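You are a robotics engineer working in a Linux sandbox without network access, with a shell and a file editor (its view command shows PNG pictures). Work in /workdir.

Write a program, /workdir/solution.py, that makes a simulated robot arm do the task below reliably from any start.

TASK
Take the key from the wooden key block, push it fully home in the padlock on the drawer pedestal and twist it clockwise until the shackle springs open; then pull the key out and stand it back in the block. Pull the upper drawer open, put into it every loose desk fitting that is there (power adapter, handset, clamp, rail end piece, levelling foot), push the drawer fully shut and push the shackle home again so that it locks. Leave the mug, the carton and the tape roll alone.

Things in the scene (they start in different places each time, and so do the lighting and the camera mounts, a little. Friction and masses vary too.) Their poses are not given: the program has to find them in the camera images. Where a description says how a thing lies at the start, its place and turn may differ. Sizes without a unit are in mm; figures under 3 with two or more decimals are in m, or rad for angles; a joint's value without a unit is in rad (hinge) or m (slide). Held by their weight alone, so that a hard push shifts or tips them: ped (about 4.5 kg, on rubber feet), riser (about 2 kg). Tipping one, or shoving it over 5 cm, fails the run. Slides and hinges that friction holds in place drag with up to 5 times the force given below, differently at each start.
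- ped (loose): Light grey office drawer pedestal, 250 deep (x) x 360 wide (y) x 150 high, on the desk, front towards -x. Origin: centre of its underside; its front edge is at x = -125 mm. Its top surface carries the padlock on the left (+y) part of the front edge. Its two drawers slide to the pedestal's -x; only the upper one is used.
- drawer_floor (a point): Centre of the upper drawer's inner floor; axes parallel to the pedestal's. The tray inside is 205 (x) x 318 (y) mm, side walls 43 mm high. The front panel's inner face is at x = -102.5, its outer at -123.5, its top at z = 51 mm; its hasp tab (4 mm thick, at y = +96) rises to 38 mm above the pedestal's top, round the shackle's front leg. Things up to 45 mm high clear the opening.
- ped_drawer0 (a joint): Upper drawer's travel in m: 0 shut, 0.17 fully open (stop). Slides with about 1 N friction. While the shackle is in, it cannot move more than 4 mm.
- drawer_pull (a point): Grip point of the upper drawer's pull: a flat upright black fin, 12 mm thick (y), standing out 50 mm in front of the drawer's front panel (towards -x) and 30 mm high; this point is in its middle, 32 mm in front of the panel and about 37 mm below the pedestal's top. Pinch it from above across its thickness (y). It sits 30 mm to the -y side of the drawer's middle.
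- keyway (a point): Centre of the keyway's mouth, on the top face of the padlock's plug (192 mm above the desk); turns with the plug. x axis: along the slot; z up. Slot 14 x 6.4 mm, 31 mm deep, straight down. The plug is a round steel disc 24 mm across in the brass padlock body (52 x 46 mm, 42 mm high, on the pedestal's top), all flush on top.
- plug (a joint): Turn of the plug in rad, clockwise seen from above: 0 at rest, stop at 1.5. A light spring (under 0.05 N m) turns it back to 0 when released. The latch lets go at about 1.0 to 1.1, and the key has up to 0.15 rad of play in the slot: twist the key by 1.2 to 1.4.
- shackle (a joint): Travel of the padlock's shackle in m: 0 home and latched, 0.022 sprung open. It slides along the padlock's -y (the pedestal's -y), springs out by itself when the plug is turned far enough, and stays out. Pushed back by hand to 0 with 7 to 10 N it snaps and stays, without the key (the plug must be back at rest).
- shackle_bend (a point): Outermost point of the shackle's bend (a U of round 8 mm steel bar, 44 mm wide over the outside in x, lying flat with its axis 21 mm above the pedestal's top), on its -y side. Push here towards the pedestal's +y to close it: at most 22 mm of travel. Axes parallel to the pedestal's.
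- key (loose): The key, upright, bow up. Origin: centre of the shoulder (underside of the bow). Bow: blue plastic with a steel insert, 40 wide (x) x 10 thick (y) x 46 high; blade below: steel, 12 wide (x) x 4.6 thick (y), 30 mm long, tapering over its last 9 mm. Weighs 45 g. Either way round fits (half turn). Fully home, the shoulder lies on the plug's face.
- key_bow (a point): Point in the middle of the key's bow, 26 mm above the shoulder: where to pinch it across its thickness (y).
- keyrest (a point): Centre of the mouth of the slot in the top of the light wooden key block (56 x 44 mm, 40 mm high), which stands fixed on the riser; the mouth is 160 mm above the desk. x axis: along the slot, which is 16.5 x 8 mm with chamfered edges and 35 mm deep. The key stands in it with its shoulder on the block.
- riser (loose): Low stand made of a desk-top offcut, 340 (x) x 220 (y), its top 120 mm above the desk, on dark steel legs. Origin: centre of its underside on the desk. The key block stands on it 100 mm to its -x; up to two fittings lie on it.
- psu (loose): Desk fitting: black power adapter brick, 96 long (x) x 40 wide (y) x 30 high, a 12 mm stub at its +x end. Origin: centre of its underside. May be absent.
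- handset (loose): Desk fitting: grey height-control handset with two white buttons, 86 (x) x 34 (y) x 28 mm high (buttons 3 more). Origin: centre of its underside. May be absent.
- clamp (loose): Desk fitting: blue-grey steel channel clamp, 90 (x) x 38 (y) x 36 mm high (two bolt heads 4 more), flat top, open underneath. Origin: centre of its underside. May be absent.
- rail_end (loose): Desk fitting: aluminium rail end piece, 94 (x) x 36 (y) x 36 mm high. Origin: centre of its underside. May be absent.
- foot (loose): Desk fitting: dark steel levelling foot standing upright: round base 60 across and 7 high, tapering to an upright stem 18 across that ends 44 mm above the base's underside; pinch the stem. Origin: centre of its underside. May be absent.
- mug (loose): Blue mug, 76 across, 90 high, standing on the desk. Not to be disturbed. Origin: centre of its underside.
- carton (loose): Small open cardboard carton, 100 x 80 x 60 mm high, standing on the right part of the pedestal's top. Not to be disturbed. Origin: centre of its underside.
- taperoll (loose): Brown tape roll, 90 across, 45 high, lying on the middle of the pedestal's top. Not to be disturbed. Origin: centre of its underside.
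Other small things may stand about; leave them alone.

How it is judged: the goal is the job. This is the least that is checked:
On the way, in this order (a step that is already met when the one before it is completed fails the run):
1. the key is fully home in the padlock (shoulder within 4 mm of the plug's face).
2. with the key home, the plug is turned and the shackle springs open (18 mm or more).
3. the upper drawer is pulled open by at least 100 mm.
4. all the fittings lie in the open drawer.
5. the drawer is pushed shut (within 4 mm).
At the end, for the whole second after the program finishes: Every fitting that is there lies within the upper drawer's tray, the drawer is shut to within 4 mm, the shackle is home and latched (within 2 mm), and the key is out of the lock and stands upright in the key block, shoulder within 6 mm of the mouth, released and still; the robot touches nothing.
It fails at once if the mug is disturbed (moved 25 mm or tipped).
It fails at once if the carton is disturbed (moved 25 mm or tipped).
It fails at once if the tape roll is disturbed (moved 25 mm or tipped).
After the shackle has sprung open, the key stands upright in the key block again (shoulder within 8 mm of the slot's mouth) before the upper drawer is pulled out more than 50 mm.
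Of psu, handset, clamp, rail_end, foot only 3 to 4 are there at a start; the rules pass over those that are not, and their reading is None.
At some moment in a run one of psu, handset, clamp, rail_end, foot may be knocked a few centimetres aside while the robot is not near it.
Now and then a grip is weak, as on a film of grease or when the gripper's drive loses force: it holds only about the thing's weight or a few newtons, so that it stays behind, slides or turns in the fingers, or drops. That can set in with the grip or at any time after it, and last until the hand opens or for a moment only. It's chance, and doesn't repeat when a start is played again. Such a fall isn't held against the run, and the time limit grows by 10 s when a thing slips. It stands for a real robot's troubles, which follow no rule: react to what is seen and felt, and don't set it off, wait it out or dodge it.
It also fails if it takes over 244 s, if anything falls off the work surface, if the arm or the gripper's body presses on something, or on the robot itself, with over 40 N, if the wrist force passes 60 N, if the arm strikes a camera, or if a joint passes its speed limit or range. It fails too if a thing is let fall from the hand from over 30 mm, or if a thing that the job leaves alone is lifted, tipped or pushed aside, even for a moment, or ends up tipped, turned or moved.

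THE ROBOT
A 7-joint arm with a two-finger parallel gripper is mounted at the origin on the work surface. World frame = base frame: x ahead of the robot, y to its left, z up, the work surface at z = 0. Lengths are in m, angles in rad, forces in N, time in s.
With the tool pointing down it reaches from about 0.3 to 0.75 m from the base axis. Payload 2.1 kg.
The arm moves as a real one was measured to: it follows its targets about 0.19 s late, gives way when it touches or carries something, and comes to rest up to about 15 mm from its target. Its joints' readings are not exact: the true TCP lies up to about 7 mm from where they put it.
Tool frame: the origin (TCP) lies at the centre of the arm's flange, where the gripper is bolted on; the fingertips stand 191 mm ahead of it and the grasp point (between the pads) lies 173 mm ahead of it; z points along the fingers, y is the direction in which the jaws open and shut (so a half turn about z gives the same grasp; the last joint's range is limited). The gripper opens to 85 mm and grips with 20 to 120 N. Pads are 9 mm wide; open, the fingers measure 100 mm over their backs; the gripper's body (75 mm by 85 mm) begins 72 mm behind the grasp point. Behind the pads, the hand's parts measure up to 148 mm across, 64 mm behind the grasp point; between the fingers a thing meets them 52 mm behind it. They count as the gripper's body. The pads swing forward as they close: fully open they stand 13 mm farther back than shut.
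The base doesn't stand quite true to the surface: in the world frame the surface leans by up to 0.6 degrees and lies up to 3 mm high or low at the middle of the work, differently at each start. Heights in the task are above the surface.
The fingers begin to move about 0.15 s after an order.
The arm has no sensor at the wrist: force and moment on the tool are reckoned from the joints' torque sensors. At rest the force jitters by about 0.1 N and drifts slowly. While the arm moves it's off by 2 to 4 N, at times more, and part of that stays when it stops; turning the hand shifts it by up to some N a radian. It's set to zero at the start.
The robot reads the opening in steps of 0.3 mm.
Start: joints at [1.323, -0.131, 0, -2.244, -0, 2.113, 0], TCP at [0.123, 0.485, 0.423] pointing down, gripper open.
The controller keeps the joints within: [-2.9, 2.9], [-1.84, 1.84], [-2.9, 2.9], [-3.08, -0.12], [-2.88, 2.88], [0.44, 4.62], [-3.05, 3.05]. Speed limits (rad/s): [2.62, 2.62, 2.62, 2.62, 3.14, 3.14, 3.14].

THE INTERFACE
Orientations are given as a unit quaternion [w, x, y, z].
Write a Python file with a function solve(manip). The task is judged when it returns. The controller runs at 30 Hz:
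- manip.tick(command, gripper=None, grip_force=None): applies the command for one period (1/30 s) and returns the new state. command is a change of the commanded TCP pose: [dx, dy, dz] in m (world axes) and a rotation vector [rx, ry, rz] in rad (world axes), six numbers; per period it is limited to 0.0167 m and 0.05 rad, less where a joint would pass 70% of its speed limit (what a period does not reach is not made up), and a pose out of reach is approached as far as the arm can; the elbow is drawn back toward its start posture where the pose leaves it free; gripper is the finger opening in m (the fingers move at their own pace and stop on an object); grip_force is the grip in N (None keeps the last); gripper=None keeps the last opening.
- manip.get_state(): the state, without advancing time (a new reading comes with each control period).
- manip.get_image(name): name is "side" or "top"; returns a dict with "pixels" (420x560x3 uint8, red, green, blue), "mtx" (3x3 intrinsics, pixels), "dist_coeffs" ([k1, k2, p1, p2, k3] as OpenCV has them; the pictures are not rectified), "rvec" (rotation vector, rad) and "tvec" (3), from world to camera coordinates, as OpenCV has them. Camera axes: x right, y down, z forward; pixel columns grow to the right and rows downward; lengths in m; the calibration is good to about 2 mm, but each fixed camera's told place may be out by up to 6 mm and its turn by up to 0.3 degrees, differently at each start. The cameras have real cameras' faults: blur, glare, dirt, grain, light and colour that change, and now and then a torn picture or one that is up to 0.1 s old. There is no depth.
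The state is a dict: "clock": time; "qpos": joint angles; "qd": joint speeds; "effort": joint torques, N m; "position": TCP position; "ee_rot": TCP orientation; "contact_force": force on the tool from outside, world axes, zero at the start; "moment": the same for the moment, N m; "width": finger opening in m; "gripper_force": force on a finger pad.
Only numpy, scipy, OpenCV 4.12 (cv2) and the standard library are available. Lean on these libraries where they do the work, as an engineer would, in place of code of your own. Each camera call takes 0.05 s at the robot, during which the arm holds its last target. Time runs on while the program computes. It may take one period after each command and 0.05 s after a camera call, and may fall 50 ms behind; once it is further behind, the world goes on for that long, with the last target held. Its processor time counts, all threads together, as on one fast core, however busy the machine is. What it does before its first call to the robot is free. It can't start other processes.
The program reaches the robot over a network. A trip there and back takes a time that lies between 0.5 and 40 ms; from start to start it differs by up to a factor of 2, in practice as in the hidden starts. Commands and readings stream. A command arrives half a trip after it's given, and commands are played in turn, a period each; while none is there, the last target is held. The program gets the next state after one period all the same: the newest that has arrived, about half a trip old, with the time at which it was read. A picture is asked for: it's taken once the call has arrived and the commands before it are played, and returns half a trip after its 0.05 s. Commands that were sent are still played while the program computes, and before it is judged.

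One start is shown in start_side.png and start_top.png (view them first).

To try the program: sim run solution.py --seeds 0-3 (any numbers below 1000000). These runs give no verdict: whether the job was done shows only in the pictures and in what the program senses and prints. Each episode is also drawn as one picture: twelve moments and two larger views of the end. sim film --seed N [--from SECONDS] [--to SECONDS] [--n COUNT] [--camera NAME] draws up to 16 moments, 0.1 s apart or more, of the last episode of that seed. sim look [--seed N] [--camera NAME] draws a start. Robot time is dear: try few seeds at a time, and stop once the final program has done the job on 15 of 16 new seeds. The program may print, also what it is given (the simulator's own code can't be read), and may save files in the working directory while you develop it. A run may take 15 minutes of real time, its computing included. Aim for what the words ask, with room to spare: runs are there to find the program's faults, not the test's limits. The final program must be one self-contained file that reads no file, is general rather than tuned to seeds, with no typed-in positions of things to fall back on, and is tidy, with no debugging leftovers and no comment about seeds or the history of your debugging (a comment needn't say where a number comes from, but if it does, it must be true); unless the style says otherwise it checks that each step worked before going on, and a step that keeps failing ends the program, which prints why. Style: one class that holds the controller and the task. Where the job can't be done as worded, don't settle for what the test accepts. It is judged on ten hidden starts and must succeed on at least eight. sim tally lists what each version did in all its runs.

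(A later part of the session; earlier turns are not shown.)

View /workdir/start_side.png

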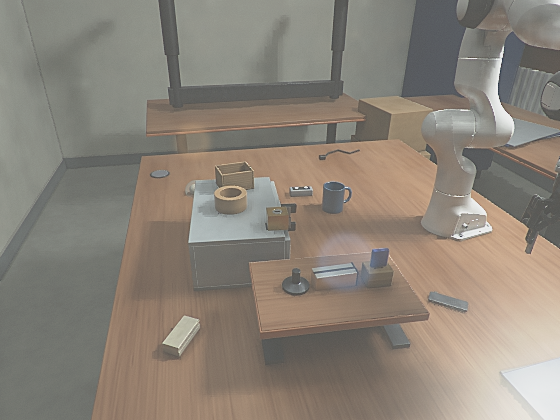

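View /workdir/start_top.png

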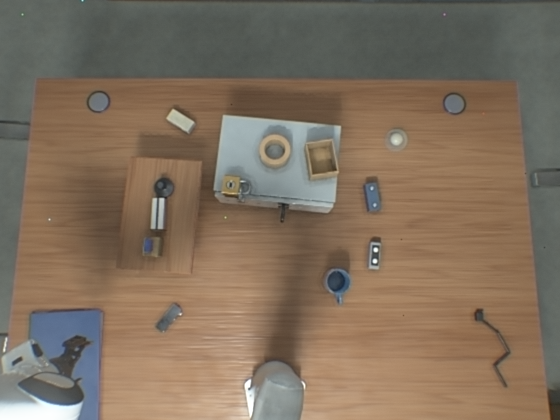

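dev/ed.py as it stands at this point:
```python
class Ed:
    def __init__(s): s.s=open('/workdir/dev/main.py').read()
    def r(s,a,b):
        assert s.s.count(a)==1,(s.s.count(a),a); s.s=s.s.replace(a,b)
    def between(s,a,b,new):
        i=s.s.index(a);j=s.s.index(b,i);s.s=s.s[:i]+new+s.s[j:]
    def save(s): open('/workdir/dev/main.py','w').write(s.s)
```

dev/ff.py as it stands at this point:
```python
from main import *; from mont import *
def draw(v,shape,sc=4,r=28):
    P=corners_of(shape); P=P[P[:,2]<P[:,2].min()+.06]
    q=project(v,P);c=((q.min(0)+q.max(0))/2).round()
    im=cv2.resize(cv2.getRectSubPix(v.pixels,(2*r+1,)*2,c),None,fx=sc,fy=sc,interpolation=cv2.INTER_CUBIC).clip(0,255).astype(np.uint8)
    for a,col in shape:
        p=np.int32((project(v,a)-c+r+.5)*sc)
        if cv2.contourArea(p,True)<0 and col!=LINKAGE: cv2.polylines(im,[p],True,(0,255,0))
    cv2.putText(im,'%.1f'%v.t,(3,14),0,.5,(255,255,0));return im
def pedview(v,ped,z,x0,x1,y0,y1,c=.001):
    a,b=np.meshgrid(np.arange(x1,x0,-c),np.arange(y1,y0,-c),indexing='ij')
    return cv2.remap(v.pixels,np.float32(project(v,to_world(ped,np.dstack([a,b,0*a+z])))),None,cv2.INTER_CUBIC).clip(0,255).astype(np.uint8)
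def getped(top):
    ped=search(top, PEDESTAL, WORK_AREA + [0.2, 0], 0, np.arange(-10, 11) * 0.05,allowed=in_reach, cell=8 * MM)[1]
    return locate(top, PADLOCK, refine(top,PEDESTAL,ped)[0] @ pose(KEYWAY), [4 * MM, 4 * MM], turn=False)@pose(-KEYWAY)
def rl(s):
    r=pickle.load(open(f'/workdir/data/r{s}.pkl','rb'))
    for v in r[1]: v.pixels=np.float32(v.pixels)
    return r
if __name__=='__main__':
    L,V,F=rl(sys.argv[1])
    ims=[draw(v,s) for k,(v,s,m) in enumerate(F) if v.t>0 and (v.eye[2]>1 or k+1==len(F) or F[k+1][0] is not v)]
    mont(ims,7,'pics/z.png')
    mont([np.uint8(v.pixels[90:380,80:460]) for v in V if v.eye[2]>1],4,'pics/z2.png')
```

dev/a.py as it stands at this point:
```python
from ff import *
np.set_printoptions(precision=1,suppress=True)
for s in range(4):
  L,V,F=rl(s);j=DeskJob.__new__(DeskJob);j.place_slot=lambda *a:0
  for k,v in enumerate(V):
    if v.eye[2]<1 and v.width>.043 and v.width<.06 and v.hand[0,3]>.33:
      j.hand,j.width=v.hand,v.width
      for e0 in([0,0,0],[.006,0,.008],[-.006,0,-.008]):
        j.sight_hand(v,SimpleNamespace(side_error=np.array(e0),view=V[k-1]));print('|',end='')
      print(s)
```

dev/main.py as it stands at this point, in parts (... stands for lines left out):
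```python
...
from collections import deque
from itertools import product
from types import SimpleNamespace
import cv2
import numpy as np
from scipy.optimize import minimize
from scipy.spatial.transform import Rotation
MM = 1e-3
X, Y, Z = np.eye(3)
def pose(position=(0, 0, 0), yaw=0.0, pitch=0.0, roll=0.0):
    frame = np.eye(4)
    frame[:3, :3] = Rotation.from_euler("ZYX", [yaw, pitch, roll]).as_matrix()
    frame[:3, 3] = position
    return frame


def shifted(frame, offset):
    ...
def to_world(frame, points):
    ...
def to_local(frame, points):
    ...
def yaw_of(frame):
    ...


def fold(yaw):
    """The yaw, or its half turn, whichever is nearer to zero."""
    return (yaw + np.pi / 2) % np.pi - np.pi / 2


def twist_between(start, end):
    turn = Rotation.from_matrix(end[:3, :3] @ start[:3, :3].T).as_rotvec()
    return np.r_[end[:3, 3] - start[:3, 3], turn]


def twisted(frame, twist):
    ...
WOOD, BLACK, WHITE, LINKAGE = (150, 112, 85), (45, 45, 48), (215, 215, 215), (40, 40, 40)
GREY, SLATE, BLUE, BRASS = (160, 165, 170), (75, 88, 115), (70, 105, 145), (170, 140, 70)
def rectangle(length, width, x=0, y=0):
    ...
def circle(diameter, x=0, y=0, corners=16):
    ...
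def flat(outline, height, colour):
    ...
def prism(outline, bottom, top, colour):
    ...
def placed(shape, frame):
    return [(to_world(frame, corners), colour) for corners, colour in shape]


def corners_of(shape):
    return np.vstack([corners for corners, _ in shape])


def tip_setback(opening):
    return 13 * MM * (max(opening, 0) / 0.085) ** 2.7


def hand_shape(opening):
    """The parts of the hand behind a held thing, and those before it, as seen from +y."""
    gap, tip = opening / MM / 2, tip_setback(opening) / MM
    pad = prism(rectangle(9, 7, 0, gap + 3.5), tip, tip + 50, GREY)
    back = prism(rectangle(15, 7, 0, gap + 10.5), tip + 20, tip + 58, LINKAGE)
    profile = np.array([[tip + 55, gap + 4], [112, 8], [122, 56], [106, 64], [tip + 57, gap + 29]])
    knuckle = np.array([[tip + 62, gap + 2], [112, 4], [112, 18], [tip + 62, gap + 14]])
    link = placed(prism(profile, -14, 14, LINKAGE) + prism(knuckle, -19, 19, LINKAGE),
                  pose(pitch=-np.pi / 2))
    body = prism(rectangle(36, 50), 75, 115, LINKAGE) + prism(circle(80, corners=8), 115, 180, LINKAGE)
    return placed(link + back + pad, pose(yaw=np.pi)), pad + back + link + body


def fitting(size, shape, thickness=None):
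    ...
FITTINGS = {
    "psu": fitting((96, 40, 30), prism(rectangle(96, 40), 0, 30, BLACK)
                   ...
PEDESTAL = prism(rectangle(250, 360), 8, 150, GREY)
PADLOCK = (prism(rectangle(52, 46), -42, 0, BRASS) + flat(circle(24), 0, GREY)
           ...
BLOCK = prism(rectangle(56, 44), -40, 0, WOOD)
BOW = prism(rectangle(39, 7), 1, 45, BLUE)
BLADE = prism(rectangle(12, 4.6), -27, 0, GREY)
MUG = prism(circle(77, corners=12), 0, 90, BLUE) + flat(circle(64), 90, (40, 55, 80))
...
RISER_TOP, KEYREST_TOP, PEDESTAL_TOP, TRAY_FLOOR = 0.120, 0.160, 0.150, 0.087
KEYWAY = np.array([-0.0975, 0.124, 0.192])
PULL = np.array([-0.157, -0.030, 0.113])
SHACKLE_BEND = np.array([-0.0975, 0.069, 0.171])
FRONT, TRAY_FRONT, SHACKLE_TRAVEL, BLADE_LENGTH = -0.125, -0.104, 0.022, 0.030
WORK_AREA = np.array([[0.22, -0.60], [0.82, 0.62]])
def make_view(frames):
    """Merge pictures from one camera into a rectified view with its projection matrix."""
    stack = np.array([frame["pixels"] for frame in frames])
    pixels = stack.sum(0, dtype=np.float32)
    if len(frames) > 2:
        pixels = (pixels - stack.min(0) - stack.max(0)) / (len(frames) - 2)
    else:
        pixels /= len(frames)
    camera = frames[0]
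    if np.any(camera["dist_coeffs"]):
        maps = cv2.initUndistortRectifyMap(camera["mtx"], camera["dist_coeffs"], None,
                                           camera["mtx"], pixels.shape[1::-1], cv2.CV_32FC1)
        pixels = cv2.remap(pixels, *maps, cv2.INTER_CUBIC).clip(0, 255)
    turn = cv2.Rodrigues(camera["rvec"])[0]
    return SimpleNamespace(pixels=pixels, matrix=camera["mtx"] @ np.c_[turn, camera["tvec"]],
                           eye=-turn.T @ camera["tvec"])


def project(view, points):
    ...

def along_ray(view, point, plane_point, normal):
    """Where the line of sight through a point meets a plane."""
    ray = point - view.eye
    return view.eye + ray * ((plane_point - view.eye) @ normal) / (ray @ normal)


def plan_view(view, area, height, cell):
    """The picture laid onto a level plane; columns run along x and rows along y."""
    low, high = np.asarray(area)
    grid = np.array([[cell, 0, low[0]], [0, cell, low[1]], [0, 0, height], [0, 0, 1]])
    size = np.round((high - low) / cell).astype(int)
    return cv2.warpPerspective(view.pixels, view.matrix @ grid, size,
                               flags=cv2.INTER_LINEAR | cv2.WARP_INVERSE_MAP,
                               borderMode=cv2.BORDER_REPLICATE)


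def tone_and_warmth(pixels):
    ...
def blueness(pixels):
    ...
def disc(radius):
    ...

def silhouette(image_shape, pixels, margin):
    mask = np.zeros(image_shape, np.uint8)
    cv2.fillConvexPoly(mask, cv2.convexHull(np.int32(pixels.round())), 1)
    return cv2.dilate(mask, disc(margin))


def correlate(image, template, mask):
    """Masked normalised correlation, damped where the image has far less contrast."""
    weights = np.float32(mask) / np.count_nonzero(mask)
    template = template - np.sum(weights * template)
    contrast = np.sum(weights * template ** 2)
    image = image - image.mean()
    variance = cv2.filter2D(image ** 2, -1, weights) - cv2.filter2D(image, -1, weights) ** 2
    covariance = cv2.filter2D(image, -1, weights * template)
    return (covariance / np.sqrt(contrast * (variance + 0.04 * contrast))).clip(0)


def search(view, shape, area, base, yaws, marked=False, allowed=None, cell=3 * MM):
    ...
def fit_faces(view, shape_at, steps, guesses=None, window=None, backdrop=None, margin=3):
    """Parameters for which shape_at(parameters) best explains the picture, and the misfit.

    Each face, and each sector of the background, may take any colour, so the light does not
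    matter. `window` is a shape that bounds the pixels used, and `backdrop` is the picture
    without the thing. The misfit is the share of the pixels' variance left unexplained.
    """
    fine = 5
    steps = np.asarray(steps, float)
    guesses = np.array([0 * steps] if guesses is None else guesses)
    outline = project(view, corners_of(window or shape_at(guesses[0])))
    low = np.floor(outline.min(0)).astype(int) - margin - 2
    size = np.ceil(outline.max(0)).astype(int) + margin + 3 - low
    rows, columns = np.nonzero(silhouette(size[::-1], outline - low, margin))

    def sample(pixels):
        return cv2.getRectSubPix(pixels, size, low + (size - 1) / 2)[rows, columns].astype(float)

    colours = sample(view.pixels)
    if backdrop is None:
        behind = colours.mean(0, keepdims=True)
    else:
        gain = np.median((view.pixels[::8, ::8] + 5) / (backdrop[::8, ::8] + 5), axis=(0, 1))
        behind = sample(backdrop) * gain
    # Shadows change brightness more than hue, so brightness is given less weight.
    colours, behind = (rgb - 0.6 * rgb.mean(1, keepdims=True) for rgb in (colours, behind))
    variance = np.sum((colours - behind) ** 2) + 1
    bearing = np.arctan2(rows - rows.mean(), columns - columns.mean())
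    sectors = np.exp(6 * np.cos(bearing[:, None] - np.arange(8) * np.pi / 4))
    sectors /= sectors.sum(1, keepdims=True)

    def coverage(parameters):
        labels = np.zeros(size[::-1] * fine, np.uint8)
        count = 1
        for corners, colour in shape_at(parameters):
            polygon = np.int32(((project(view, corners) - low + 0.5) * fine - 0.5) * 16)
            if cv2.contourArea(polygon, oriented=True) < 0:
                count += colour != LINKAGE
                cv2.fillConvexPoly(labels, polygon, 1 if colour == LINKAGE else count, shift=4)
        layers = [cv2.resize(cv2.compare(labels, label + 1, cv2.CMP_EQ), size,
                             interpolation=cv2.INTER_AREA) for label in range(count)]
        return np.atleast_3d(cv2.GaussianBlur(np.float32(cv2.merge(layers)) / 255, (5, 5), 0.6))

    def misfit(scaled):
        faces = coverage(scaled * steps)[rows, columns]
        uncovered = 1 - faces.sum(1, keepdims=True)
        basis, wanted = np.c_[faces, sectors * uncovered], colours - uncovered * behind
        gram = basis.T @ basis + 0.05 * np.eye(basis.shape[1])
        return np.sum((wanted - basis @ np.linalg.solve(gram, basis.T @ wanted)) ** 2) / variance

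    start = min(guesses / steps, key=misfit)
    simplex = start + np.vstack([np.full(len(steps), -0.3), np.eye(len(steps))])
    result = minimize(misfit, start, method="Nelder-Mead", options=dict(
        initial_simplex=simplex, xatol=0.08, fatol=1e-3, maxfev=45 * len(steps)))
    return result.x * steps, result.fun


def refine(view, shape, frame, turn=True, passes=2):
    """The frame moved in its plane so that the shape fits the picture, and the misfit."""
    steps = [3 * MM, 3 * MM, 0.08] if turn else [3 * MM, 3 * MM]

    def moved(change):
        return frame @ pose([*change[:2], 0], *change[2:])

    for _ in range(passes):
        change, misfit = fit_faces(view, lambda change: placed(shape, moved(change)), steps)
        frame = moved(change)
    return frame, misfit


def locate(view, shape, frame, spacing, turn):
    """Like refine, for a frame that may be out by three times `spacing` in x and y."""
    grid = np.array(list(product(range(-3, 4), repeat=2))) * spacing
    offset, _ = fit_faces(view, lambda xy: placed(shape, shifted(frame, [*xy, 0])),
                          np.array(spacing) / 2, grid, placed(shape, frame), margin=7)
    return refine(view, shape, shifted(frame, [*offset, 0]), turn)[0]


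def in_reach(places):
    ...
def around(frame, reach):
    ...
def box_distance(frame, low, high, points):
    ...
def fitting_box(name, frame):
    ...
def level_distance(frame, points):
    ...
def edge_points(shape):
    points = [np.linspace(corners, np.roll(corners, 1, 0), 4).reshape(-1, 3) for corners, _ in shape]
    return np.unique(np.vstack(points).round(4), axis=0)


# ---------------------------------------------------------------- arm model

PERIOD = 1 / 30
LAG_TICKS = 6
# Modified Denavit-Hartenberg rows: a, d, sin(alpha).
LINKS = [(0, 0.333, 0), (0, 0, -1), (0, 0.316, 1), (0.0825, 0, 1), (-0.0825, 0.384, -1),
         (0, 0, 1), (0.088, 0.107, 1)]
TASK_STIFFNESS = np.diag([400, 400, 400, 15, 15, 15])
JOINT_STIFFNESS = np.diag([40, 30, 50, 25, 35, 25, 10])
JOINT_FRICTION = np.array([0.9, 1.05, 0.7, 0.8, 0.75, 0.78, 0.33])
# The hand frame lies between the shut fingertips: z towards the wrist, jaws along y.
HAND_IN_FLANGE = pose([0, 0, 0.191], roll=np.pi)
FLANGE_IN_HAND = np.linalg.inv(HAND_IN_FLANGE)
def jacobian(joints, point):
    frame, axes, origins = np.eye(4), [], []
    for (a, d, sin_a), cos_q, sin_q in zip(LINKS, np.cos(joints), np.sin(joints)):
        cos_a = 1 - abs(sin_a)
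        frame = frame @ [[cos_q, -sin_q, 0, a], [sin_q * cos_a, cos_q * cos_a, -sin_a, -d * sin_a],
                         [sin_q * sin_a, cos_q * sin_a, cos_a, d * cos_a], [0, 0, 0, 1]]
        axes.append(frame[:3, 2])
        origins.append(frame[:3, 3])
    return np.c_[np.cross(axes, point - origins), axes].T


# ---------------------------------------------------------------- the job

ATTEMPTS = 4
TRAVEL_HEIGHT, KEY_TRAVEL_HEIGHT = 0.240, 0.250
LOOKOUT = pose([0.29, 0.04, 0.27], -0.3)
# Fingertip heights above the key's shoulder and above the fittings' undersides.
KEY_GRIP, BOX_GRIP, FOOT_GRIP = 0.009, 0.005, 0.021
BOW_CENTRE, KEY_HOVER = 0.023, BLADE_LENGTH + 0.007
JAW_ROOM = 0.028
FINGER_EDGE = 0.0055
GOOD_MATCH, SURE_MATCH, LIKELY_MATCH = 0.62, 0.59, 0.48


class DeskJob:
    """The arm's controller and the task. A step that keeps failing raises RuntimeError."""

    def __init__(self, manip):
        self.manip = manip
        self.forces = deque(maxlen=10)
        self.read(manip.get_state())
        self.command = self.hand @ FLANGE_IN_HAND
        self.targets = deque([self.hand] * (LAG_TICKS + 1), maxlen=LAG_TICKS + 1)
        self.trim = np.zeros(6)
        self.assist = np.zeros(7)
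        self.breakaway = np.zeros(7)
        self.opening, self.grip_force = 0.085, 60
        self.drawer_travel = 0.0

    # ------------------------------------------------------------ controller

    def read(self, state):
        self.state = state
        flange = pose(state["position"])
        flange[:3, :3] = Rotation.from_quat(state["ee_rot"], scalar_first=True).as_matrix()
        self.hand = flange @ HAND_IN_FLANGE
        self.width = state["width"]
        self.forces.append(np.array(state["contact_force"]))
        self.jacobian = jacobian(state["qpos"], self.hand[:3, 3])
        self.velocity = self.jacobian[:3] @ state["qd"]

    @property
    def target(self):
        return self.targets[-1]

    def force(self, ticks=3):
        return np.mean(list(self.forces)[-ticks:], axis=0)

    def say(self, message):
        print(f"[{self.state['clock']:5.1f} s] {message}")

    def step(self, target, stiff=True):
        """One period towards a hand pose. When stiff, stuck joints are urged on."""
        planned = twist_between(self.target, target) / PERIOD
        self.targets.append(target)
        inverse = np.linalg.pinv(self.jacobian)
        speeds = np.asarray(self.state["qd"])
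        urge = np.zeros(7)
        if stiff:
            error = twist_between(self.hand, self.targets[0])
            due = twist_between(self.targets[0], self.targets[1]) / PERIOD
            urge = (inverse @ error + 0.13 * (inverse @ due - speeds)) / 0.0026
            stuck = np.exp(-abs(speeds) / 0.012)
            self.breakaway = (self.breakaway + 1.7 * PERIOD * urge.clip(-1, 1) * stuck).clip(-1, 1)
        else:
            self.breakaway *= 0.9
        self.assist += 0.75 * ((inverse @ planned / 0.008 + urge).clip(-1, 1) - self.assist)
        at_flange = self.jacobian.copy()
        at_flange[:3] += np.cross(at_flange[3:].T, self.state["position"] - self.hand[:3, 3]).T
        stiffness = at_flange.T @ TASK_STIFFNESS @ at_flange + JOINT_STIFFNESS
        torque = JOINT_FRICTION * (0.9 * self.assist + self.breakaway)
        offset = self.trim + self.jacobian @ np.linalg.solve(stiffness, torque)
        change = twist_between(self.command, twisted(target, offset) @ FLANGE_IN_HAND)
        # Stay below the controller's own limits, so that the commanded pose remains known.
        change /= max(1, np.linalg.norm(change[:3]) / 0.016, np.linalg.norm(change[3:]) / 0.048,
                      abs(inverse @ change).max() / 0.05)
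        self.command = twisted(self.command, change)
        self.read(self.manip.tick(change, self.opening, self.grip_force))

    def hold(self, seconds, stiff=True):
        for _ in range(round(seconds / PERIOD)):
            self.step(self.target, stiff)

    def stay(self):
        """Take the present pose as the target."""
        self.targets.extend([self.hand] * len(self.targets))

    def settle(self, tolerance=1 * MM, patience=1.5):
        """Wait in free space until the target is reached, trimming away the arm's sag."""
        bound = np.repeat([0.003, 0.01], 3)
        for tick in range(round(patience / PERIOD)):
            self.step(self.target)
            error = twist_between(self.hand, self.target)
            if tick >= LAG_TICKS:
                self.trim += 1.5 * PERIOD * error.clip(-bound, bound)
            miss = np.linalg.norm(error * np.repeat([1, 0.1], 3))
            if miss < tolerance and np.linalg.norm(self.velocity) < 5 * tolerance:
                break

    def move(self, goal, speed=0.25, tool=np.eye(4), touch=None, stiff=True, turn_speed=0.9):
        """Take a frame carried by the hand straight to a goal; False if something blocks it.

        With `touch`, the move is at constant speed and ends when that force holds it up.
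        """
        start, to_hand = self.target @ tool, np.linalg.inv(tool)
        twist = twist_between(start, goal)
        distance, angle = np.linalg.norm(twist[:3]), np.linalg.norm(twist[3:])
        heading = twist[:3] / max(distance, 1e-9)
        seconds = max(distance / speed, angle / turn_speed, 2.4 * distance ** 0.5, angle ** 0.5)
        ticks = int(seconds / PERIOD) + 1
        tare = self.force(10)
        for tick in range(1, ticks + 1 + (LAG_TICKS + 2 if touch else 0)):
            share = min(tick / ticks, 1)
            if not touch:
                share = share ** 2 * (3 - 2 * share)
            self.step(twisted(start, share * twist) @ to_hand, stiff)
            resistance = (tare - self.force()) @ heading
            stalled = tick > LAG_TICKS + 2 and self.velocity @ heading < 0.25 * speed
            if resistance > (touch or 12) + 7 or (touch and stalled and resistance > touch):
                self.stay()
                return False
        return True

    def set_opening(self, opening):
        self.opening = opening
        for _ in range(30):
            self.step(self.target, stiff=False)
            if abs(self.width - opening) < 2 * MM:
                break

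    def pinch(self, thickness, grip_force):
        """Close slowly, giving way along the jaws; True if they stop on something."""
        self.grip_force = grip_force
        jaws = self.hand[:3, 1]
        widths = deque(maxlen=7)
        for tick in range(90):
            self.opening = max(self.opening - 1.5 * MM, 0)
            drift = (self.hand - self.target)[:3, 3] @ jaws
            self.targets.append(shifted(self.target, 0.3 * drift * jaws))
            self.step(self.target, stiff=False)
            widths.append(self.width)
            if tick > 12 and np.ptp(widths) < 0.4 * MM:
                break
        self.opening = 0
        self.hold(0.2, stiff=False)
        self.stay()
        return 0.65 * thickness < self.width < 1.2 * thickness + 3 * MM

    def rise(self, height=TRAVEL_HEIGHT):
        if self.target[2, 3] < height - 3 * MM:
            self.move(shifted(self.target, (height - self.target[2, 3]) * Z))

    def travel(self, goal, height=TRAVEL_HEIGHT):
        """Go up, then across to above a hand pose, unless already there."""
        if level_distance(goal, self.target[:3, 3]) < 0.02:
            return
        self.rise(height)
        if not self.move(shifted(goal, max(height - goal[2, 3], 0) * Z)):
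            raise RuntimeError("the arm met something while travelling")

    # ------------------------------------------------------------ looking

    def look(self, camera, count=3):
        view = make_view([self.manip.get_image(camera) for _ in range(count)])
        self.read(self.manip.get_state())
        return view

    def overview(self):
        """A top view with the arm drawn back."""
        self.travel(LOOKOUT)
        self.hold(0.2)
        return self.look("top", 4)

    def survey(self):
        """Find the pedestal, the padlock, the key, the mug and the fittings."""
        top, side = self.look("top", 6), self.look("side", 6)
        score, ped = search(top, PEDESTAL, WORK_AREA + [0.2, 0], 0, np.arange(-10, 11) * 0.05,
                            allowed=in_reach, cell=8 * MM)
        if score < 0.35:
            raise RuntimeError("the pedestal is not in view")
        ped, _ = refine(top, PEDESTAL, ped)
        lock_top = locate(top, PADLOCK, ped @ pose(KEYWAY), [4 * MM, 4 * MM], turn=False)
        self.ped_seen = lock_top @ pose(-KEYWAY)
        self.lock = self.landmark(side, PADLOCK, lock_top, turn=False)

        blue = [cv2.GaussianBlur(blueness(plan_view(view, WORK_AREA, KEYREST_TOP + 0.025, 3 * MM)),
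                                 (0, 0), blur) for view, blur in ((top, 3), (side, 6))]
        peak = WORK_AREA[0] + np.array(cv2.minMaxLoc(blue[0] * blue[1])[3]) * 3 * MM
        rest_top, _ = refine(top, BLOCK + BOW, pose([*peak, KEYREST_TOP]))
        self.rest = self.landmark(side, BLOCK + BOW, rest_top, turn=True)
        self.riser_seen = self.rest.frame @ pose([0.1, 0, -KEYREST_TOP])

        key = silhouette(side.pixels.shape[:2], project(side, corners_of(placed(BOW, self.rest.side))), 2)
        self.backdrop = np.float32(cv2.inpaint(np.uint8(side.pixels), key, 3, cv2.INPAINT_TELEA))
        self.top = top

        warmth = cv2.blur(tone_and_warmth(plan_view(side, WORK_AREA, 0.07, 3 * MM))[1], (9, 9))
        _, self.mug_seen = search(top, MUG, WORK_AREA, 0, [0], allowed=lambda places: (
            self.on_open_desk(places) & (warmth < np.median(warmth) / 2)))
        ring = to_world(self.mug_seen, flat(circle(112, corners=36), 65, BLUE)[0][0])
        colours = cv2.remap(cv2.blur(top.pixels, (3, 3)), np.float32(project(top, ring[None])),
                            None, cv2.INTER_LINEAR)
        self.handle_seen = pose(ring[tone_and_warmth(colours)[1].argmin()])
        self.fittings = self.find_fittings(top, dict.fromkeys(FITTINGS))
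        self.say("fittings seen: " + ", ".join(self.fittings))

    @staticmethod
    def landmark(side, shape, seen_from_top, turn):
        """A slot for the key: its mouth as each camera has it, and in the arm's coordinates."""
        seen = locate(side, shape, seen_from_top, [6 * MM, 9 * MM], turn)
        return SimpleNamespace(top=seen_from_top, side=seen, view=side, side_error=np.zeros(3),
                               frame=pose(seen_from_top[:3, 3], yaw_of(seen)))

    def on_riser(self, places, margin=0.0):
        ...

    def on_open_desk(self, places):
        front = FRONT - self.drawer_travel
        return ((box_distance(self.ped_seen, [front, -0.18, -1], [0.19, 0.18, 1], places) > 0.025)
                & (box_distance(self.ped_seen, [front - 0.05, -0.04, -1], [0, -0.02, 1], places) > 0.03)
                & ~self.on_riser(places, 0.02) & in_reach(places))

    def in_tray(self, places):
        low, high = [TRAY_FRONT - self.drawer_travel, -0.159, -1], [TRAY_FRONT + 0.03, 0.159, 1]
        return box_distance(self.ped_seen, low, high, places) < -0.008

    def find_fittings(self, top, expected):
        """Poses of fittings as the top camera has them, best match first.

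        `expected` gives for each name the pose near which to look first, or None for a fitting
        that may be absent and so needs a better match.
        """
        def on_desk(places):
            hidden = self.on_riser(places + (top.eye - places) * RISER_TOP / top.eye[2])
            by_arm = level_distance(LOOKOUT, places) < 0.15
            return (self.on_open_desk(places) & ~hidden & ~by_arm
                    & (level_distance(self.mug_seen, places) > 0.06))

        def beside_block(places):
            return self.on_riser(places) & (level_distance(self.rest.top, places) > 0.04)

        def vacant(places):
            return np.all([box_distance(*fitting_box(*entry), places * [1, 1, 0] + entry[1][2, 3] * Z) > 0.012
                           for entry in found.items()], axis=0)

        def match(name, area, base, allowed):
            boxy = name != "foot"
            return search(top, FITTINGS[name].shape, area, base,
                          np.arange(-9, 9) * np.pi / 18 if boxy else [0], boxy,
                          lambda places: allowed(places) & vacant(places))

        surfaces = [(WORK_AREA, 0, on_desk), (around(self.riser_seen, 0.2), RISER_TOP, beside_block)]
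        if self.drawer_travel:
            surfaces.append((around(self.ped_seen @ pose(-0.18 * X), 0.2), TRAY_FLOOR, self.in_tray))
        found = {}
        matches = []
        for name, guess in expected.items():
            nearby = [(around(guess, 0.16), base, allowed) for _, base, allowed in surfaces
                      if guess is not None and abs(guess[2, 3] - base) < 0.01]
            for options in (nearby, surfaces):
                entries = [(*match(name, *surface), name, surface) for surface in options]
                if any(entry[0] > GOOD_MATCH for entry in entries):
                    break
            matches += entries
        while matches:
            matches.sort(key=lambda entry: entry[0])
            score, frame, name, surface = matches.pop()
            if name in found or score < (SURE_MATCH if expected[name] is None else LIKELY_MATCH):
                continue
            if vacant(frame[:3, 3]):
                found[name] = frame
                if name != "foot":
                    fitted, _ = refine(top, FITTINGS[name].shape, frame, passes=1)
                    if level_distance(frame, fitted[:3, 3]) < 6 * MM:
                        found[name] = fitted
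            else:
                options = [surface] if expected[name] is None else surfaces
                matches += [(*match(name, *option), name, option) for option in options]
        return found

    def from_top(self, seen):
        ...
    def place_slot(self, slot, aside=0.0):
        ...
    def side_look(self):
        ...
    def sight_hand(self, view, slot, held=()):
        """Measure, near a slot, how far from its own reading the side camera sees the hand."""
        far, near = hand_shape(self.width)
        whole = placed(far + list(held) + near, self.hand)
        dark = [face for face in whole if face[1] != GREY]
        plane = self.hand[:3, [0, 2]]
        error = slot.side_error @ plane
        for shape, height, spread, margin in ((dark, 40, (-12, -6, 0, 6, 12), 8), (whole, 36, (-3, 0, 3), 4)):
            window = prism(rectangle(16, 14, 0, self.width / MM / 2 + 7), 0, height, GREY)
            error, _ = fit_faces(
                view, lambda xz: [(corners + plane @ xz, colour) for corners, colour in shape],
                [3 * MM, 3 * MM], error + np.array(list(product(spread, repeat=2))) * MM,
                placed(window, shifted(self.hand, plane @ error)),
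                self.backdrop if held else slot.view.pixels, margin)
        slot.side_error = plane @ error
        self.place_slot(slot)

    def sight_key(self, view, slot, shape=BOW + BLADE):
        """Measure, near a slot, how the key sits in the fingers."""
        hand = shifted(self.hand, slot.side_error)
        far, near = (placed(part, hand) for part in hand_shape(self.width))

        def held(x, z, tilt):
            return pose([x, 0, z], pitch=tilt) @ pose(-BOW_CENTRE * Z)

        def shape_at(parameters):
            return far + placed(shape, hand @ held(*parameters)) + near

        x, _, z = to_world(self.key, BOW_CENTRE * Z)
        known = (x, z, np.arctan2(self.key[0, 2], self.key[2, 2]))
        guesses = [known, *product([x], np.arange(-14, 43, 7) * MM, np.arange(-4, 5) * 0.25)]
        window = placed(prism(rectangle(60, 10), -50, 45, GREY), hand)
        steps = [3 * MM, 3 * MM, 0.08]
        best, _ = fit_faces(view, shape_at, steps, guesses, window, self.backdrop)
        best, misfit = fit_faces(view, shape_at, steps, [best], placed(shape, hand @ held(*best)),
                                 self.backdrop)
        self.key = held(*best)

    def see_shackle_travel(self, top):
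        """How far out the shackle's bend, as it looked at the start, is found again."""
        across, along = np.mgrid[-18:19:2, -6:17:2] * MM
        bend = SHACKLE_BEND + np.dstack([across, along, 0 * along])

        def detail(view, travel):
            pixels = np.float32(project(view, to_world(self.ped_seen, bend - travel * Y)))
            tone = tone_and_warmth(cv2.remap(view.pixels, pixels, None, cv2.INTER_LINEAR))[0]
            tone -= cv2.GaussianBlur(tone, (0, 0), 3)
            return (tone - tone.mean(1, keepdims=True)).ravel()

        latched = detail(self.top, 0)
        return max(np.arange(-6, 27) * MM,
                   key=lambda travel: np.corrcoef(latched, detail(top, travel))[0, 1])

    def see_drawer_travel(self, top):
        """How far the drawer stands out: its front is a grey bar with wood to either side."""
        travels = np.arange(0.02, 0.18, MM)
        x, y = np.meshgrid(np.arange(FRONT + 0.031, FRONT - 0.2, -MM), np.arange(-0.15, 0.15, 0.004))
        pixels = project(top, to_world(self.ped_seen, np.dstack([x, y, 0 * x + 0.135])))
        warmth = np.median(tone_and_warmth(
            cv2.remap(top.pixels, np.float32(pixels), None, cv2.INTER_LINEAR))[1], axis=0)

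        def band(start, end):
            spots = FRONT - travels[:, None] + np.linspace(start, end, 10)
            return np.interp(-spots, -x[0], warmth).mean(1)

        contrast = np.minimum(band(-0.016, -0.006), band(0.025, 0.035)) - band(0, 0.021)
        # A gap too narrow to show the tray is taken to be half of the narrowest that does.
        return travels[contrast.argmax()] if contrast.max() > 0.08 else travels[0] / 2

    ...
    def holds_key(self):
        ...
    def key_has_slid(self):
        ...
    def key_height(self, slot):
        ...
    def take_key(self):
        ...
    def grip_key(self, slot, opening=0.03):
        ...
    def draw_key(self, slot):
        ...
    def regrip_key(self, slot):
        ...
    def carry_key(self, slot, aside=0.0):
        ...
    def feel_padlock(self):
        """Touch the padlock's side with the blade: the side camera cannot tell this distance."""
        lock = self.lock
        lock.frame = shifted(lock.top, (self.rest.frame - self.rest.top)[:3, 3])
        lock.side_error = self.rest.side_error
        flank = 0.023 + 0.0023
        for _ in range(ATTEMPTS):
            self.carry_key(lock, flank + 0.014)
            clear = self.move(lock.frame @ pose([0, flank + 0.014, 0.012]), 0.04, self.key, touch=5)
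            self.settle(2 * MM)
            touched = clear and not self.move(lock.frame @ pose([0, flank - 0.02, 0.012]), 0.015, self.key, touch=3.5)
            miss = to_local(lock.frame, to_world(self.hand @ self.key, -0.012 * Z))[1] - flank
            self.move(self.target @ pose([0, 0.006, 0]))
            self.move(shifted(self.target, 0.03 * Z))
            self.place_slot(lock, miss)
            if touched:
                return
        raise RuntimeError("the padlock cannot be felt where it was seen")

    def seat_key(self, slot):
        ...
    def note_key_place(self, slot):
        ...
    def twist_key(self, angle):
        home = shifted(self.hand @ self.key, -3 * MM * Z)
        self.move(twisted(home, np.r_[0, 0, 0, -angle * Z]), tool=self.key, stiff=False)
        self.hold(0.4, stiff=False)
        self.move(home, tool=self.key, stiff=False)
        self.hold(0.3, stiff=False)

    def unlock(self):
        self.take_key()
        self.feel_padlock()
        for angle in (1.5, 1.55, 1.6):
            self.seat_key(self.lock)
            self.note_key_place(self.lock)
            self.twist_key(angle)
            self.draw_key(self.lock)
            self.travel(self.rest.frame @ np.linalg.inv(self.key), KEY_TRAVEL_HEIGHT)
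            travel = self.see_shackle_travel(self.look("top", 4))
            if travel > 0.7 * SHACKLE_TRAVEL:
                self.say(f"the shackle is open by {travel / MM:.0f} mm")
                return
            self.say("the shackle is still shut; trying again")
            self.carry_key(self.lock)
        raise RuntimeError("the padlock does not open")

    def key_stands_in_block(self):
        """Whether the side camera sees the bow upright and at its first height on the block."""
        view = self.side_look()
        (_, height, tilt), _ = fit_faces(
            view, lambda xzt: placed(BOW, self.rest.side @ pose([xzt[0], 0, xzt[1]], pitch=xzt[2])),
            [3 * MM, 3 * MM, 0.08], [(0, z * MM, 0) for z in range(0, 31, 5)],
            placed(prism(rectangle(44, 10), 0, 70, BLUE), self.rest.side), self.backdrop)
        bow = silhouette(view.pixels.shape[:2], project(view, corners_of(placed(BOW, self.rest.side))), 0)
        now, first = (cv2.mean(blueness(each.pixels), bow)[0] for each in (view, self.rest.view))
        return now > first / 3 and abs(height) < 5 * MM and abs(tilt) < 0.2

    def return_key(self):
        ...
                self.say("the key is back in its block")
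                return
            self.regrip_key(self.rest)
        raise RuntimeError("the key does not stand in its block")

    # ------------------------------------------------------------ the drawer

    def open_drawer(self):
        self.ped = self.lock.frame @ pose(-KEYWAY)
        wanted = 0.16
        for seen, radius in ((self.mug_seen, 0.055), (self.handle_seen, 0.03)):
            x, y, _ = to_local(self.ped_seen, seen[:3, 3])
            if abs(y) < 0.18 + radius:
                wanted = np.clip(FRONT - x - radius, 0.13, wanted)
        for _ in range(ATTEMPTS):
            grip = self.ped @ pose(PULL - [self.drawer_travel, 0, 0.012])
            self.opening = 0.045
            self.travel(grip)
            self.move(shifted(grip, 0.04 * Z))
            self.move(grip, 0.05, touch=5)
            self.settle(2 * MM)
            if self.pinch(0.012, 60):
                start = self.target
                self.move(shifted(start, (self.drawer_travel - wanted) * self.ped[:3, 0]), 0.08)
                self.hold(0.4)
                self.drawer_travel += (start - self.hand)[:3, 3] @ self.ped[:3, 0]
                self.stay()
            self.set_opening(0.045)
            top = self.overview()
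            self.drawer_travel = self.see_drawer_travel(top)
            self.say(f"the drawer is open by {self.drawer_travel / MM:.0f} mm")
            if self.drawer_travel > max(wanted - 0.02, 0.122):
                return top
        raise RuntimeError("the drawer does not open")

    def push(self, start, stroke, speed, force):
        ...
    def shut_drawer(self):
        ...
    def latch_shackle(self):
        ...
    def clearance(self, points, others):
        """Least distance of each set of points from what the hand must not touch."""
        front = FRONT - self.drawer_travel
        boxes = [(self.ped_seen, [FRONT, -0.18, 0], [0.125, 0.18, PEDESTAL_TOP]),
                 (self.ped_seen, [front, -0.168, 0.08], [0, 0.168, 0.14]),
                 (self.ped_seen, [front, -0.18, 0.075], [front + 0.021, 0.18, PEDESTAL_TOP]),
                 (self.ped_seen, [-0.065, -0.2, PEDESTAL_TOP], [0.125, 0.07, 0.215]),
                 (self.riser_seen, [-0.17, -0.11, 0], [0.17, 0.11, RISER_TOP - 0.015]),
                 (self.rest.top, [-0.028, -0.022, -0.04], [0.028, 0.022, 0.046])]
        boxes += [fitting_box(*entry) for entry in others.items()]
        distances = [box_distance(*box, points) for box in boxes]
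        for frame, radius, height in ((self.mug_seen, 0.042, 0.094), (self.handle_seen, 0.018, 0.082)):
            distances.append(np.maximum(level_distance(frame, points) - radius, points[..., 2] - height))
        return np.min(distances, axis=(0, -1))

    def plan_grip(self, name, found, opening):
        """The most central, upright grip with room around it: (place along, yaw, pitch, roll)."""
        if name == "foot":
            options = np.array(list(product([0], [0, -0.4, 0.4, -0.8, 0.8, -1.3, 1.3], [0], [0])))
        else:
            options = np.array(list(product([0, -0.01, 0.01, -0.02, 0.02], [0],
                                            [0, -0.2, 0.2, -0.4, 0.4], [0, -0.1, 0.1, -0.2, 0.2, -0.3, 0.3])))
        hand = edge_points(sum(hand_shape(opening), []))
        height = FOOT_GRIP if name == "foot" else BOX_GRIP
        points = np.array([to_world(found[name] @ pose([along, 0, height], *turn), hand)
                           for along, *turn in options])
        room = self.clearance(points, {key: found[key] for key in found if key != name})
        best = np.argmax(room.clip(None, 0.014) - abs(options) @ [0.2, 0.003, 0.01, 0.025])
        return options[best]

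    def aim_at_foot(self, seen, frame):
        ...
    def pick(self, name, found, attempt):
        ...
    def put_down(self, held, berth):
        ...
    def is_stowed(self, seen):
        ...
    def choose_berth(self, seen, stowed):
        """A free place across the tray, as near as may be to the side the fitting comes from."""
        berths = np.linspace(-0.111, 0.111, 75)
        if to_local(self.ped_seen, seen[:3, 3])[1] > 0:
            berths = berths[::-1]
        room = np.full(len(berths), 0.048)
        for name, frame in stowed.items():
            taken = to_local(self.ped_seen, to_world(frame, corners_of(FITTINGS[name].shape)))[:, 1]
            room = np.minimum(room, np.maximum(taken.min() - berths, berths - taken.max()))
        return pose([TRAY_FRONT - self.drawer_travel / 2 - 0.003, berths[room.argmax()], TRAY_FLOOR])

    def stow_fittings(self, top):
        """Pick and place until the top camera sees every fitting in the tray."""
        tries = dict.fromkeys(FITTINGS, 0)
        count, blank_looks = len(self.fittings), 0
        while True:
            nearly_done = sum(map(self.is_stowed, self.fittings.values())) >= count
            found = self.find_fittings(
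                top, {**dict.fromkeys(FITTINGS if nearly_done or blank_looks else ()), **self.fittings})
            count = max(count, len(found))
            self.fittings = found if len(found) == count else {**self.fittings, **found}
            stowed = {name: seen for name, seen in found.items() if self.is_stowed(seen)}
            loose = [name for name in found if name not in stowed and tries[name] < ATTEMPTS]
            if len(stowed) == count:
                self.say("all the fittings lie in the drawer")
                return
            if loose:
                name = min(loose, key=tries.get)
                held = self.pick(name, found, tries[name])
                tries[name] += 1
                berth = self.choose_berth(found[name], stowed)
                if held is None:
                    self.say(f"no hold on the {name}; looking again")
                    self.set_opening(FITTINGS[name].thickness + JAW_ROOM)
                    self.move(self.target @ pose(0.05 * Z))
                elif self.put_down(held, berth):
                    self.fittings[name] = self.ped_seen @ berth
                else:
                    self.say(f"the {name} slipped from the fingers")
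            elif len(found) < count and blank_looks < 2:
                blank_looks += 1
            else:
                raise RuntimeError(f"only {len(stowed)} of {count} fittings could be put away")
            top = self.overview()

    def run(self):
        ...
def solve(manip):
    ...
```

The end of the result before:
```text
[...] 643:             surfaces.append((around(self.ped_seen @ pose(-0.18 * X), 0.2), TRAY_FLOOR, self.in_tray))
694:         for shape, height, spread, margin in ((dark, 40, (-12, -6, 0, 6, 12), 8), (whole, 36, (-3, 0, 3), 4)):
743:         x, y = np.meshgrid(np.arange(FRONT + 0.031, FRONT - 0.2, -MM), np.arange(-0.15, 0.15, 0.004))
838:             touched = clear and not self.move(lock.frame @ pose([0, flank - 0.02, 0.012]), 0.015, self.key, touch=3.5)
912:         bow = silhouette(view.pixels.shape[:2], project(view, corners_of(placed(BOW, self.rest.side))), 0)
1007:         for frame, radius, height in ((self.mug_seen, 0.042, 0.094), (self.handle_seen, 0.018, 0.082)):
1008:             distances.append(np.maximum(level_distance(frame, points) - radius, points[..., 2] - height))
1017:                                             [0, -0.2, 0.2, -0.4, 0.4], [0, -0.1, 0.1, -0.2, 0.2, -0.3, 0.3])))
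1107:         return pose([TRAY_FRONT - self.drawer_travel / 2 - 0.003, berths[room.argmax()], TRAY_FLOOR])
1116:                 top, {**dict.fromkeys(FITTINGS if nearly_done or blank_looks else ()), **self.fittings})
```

```bash
cd /workdir/dev; python3 - <<'E'
from ed import *; e=Ed()
e.between("def fold(","def twist_between","")
e.r("    body = prism(rectangle(36, 50), 75, 115, LINKAGE) + prism(circle(80, corners=8), 115, 180, LINKAGE)","    body = (prism(rectangle(36, 50), 75, 115, LINKAGE)\n            + prism(circle(80, corners=8), 115, 180, LINKAGE))")
e.r("def tip_setback(opening):\n",'def tip_setback(opening):\n    """How far the fingertips stand behind where they are when shut."""\n')
e.between('    """Merge pictures from one','    camera = frames[0]','''    """Trimmed mean of three or more pictures, rectified, with its projection matrix."""
    stack = np.array([frame["pixels"] for frame in frames])
    pixels = (stack.sum(0, dtype=np.float32) - stack.min(0) - stack.max(0)) / (len(frames) - 2)
''')
e.r("best explains the picture, and the misfit.","best explains the picture.")
e.r(" The misfit is the share of the pixels' variance left unexplained."," The fit starts from the best of `guesses`.")
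e.r("result.x * steps, result.fun","result.x * steps");e.r("fits the picture, and the misfit.","fits the picture.")
e.r("change, misfit = fit","change = fit");e.r("return frame, misfit","return frame");e.r("[*offset, 0]), turn)[0]","[*offset, 0]), turn)")
e.r('''offset, _ = fit_faces(view, lambda xy: placed(shape, shifted(frame, [*xy, 0])),
                          np''','''offset = fit_faces(view, lambda xy: placed(shape, shifted(frame, [*xy, 0])),
                       np''')
for n in("ped","rest_top","fitted"): e.r(n+", _ = refine",n+" = refine")
e.r("error, _ = fit","error = fit");e.r("best, _ = fit","best = fit");e.r("(_, height, tilt), _ = fit","_, height, tilt = fit")
e.between("        best, misfit = fit_faces","    def see_shackle",'''        window = placed(shape, hand @ held(*best))
        self.key = held(*fit_faces(view, shape_at, steps, [best], window, self.backdrop))

''')
e.between("    points = [np.linspace(corners","\n\n\n",'''    edges = [np.linspace(corners, np.roll(corners, 1, 0), 4) for corners, _ in shape]
    return np.unique(np.hstack(edges).reshape(-1, 3).round(4), axis=0)''')
e.r("def plan_view(",'''def colours_at(view, points):
    """The picture's colours at a two-dimensional array of points."""
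    return cv2.remap(view.pixels, np.float32(project(view, points)), None, cv2.INTER_LINEAR)


def plan_view(''')
e.r("def correlate(",'''def shape_mask(view, shape, margin=0):
    return silhouette(view.pixels.shape[:2], project(view, corners_of(shape)), margin)


def correlate(''')
e.r("key = silhouette(side.pixels.shape[:2], project(side, corners_of(placed(BOW, self.rest.side))), 2)","key = shape_mask(side, placed(BOW, self.rest.side), margin=2)")
e.r("bow = silhouette(view.pixels.shape[:2], project(view, corners_of(placed(BOW, self.rest.side))), 0)","bow = shape_mask(view, placed(BOW, self.rest.side))")
e.between("        warmth = cv2.blur(tone","    @staticmethod",'''        self.find_mug(top, side)
        self.fittings = self.find_fittings(top, dict.fromkeys(FITTINGS))
        self.say("fittings seen: " + ", ".join(self.fittings))

    def find_mug(self, top, side):
        """Find the mug, if possible where the side camera also sees something tall."""
        warmth = cv2.blur(tone_and_warmth(plan_view(side, WORK_AREA, 0.07, 3 * MM))[1], (9, 9))
        for tall in (warmth < np.median(warmth) / 2, True):
            score, self.mug_seen = search(top, MUG, WORK_AREA, 0, [0],
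                                          allowed=lambda places: self.on_open_desk(places) & tall)
            if score > LIKELY_MATCH:
                break
        ring = to_world(self.mug_seen, corners_of(flat(circle(112, corners=72), 65, BLUE)))
        warmth = cv2.blur(tone_and_warmth(colours_at(top, ring[None]))[1], (3, 1))
        self.handle_seen = pose(ring[warmth.argmin()])

''')
e.r('"""A slot for the key: its mouth as each camera has it, and in the arm\'s coordinates."""','''"""A thing's pose as each camera has it and, as `frame`, in the arm's coordinates."""''')
e.between("        return ((box_distance(self.ped_seen, [front, -0.18","    def in_tray",'''        from_ped = box_distance(self.ped_seen, [front, -0.18, -1], [0.19, 0.18, 1], places)
        from_pull = box_distance(self.ped_seen, [front - 0.05, -0.04, -1], [0, -0.02, 1], places)
        return ((from_ped > 0.025) & (from_pull > 0.03) & ~self.on_riser(places, 0.02)
                & in_reach(places))

''')
e.between("            return np.all([box_distance(*fitting_box","        def match(",'''            boxes = [fitting_box(*entry) for entry in found.items()]
            return np.all([box_distance(frame, low - Z, high + Z, places) > 0.012
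                           for frame, low, high in boxes], axis=0)

''')
e.between("        surfaces = [(WORK_AREA","        found = {}",'''        surfaces = [(WORK_AREA, 0, on_desk),
                    (around(self.riser_seen, 0.2), RISER_TOP, beside_block)]
        if self.drawer_travel:
            tray = around(self.ped_seen @ pose(-0.18 * X), 0.2)
            surfaces.append((tray, TRAY_FLOOR, self.in_tray))
''')
e.r("        for shape, height, spread, margin in ((dark, 40, (-12, -6, 0, 6, 12), 8), (whole, 36, (-3, 0, 3), 4)):","        coarse, fine = (dark, 40, (-12, -6, 0, 6, 12), 8), (whole, 36, (-3, 0, 3), 4)\n        for shape, height, spread, margin in (coarse, fine):")
e.between("            pixels = np.float32(project(view, to_world(self.ped_seen, bend","            tone -= ","            tone, _ = tone_and_warmth(colours_at(view, to_world(self.ped_seen, bend - travel * Y)))\n")
e.between("        x, y = np.meshgrid(np.arange(FRONT","        def band",'''        y, x = np.mgrid[-0.15:0.15:0.004, FRONT - 0.2:FRONT + 0.02:MM]
        points = to_world(self.ped_seen, np.dstack([x, y, np.full_like(x, 0.135)]))
        warmth = np.median(tone_and_warmth(colours_at(top, points))[1], axis=0)

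''')
e.r("np.interp(-spots, -x[0], warmth)","np.interp(spots, x[0], warmth)")
e.between("        flank = 0.023 + 0.0023","            miss = ",'''        flank = (0.046 + 0.0046) / 2  # half the padlock's width and half the blade's thickness
        for _ in range(ATTEMPTS):
            self.carry_key(lock, flank + 0.014)
            beside, within = (lock.frame @ pose([0, flank + gap, 0.012]) for gap in (0.014, -0.02))
            clear = self.move(beside, 0.04, self.key, touch=5)
            self.settle(2 * MM)
            touched = clear and not self.move(within, 0.015, self.key, touch=3.5)
''')
e.between("        for frame, radius, height in ((self.mug_seen","        return np.min(distances",'''        cylinders = (self.mug_seen, 0.042, 0.094), (self.handle_seen, 0.018, 0.082)
        distances += [np.maximum(level_distance(frame, points) - radius, points[..., 2] - height)
                      for frame, radius, height in cylinders]
''')
e.between("            options = np.array(list(product([0], [0, -0.4","        hand = edge_points",'''            choices = [0], [0, -0.4, 0.4, -0.8, 0.8, -1.3, 1.3], [0], [0]
        else:
            choices = np.arange(-2, 3) * 0.01, [0], np.arange(-2, 3) * 0.2, np.arange(-3, 4) * 0.1
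        options = np.array(list(product(*choices)))
''')
e.r("        return pose([TRAY_FRONT - self.drawer_travel / 2 - 0.003, berths","        middle = TRAY_FRONT - self.drawer_travel / 2 - 0.003\n        return pose([middle, berths")
e.r('''            found = self.find_fittings(
                top, {**dict.fromkeys(FITTINGS if nearly_done or blank_looks else ()), **self.fittings})''','''            overlooked = dict.fromkeys(FITTINGS if nearly_done or blank_looks else ())
            found = self.find_fittings(top, {**overlooked, **self.fittings})''')
e.between("                start = self.target\n","                self.stay()",'''                pull = (self.drawer_travel - wanted) * self.ped[:3, 0]
                self.move(shifted(self.target, pull), 0.08)
                self.hold(0.4)
''')
e.r("    def open_drawer(self):\n",'    def open_drawer(self):\n        """Pull the drawer out, stopping short of the mug if that stands in its way."""\n')
e.r("    def unlock(self):\n",'    def unlock(self):\n        """Open the padlock. The arm hides the shackle, so it is checked from over the block."""\n')
e.r("        for angle in (1.5,","        # Play and give between the hand and the plug use up part of the hand's turn.\n        for angle in (1.5,")
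e.r(", stiff=True, turn_speed=0.9):",", stiff=True):");e.r("angle / turn_speed","angle / TURN_SPEED");e.r("LAG_TICKS = 6\n","LAG_TICKS = 6\nTURN_SPEED = 0.9\n")
e.r("LOOKOUT = pose","# A hand pose in which the arm hides neither the drawer nor the fittings from above.\nLOOKOUT = pose")
e.r('''    """The arm's controller and the task. A step that keeps failing raises RuntimeError."""''','''    """The arm's controller and the task. A step that keeps failing raises RuntimeError.

    Poses named `..._seen` are as the top camera has them; the others are in the arm's coordinates.
    """''')
e.r("        self.drawer_travel = 0.0\n\n",'''        self.drawer_travel = 0.0
        self.key = None  # the key's pose in the hand
        self.lock = self.rest = None  # the two slots for the key
        self.top = self.backdrop = None  # the first top view; the first side picture less the key
        self.ped = self.ped_seen = self.riser_seen = self.mug_seen = self.handle_seen = None
        self.fittings = {}

''')
e.save()
E
cd ..; awk 'length>100' dev/main.py; cat > dev/a.py <<'E'
from ff import *
cv2.setNumThreads(1);np.set_printoptions(precision=0,suppress=True,linewidth=200)
class M:
    def __init__(s,d):s.d=d;s.i=0
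    def get_state(s):return s.d['state']
    def get_image(s,c):s.i+=1;return s.d[c][s.i%5]
DeskJob.say=lambda s,m:print(m,end=' ')
for s in range(24):
    j=DeskJob(M(load(s)));print(s,end=' ');j.survey();print(j.mug_seen[:2,3]*1e3,(j.handle_seen-j.mug_seen)[:2,3]*1e3,j.see_drawer_travel(j.top))
for s in [0,1,2,3,*range(30,38)]:
    L,V,F=rl(s);j=DeskJob(M(load(0)));it=iter(V);j.look=lambda *a:next(it);j.survey()
    print([(round(j.see_shackle_travel(v)*1e3),round(j.see_drawer_travel(v)*1e3)) for v in V if v.eye[2]>1])
E
OMP_NUM_THREADS=1 python3 dev/a.py
```

```text
0 fittings seen: rail_end, psu, handset [ 313. -210.] [14. 54.] 0.01
1 fittings seen: rail_end, handset, psu, foot [ 313. -243.] [ 48. -28.] 0.01
2 fittings seen: foot, clamp, handset [ 358. -201.] [-5. 56.] 0.01
3 fittings seen: clamp, foot, psu, rail_end [ 310. -189.] [-53.  19.] 0.01
4 fittings seen: psu, foot, clamp [ 319. -174.] [-56.   0.] 0.01
5 fittings seen: foot, clamp, psu [ 361. -264.] [-55. -10.] 0.01
6 fittings seen: clamp, handset, rail_end, foot [ 364. -180.] [14. 54.] 0.01
7 fittings seen: clamp, rail_end, handset [ 316. -228.] [19. 53.] 0.01
8 fittings seen: psu, rail_end, foot [ 310. -219.] [36. 43.] 0.01
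9 fittings seen: rail_end, clamp, handset [ 325. -204.] [ 46. -32.] 0.01
10 fittings seen: handset, rail_end, foot [ 337. -234.] [56. -5.] 0.01
11 fittings seen: handset, rail_end, foot [ 328. -270.] [56. -5.] 0.01
12 fittings seen: rail_end, clamp, handset, foot [ 340. -267.] [  0. -56.] 0.01
13 fittings seen: rail_end, psu, handset, foot [ 355. -270.] [43. 36.] 0.01
14 fittings seen: psu, clamp, foot [ 376. -171.] [ 28. -48.] 0.01
15 fittings seen: clamp, rail_end, psu, foot [ 352. -216.] [ 54. -14.] 0.01
16 fittings seen: clamp, foot, handset [ 337. -276.] [-40. -40.] 0.01
17 fittings seen: rail_end, foot, clamp, handset [ 358. -210.] [-10.  55.] 0.01
18 fittings seen: handset, foot, rail_end [ 358. -252.] [ 28. -48.] 0.01
19 fittings seen: clamp, foot, rail_end [ 313. -204.] [19. 53.] 0.01
20 fittings seen: clamp, foot, rail_end [ 301. -213.] [-56.   5.] 0.01
21 fittings seen: foot, clamp, rail_end [ 358. -201.] [ 10. -55.] 0.01
22 fittings seen: rail_end, foot, clamp, handset [ 322. -198.] [32. 46.] 0.01
23 fittings seen: foot, clamp, rail_end [ 346. -252.] [ 43. -36.] 0.01
fittings seen: rail_end, psu, handset [(0, 10), (21, 10), (21, 153), (21, 153), (21, 153), (21, 153), (21, 153), (0, 10)]
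fittings seen: rail_end, handset, psu, foot [(0, 10), (21, 10), (21, 152), (21, 152), (21, 152), (21, 153), (21, 153), (21, 153), (21, 153)]
fittings seen: foot, clamp, handset [(0, 10), (21, 10), (21, 146), (21, 146), (22, 146), (21, 146), (21, 146), (0, 10)]
fittings seen: clamp, foot, rail_end, psu [(0, 10), (22, 10), (21, 155), (22, 154), (22, 154), (21, 155), (21, 154), (0, 10)]
fittings seen: clamp, rail_end, handset [(0, 10), (21, 10), (21, 153), (21, 153), (21, 153), (21, 152), (0, 10)]
fittings seen: clamp, foot, handset, rail_end [(0, 10), (22, 10), (22, 158), (22, 158), (21, 158), (22, 158), (22, 157), (0, 10)]
fittings seen: foot, handset, clamp [(0, 10), (21, 10), (21, 154), (21, 155), (21, 153), (21, 152), (21, 151), (0, 10)]
fittings seen: handset, clamp, rail_end, foot [(0, 10), (22, 10), (21, 154), (21, 154), (21, 154), (21, 154), (21, 154), (0, 10)]
fittings seen: foot, clamp, psu, handset [(0, 10), (21, 10), (21, 151), (21, 151), (21, 151), (21, 151), (21, 151), (0, 10)]
fittings seen: rail_end, clamp, psu [(0, 10), (22, 10), (22, 155), (22, 156), (22, 156), (22, 156), (0, 10)]
fittings seen: handset, rail_end, clamp, foot [(0, 10), (22, 10), (22, 149), (22, 150), (22, 149), (22, 149), (22, 149), (0, 10)]
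fittings seen: rail_end, clamp, handset [(0, 10), (21, 10), (21, 156), (21, 156), (21, 156), (21, 155), (0, 10)]
```

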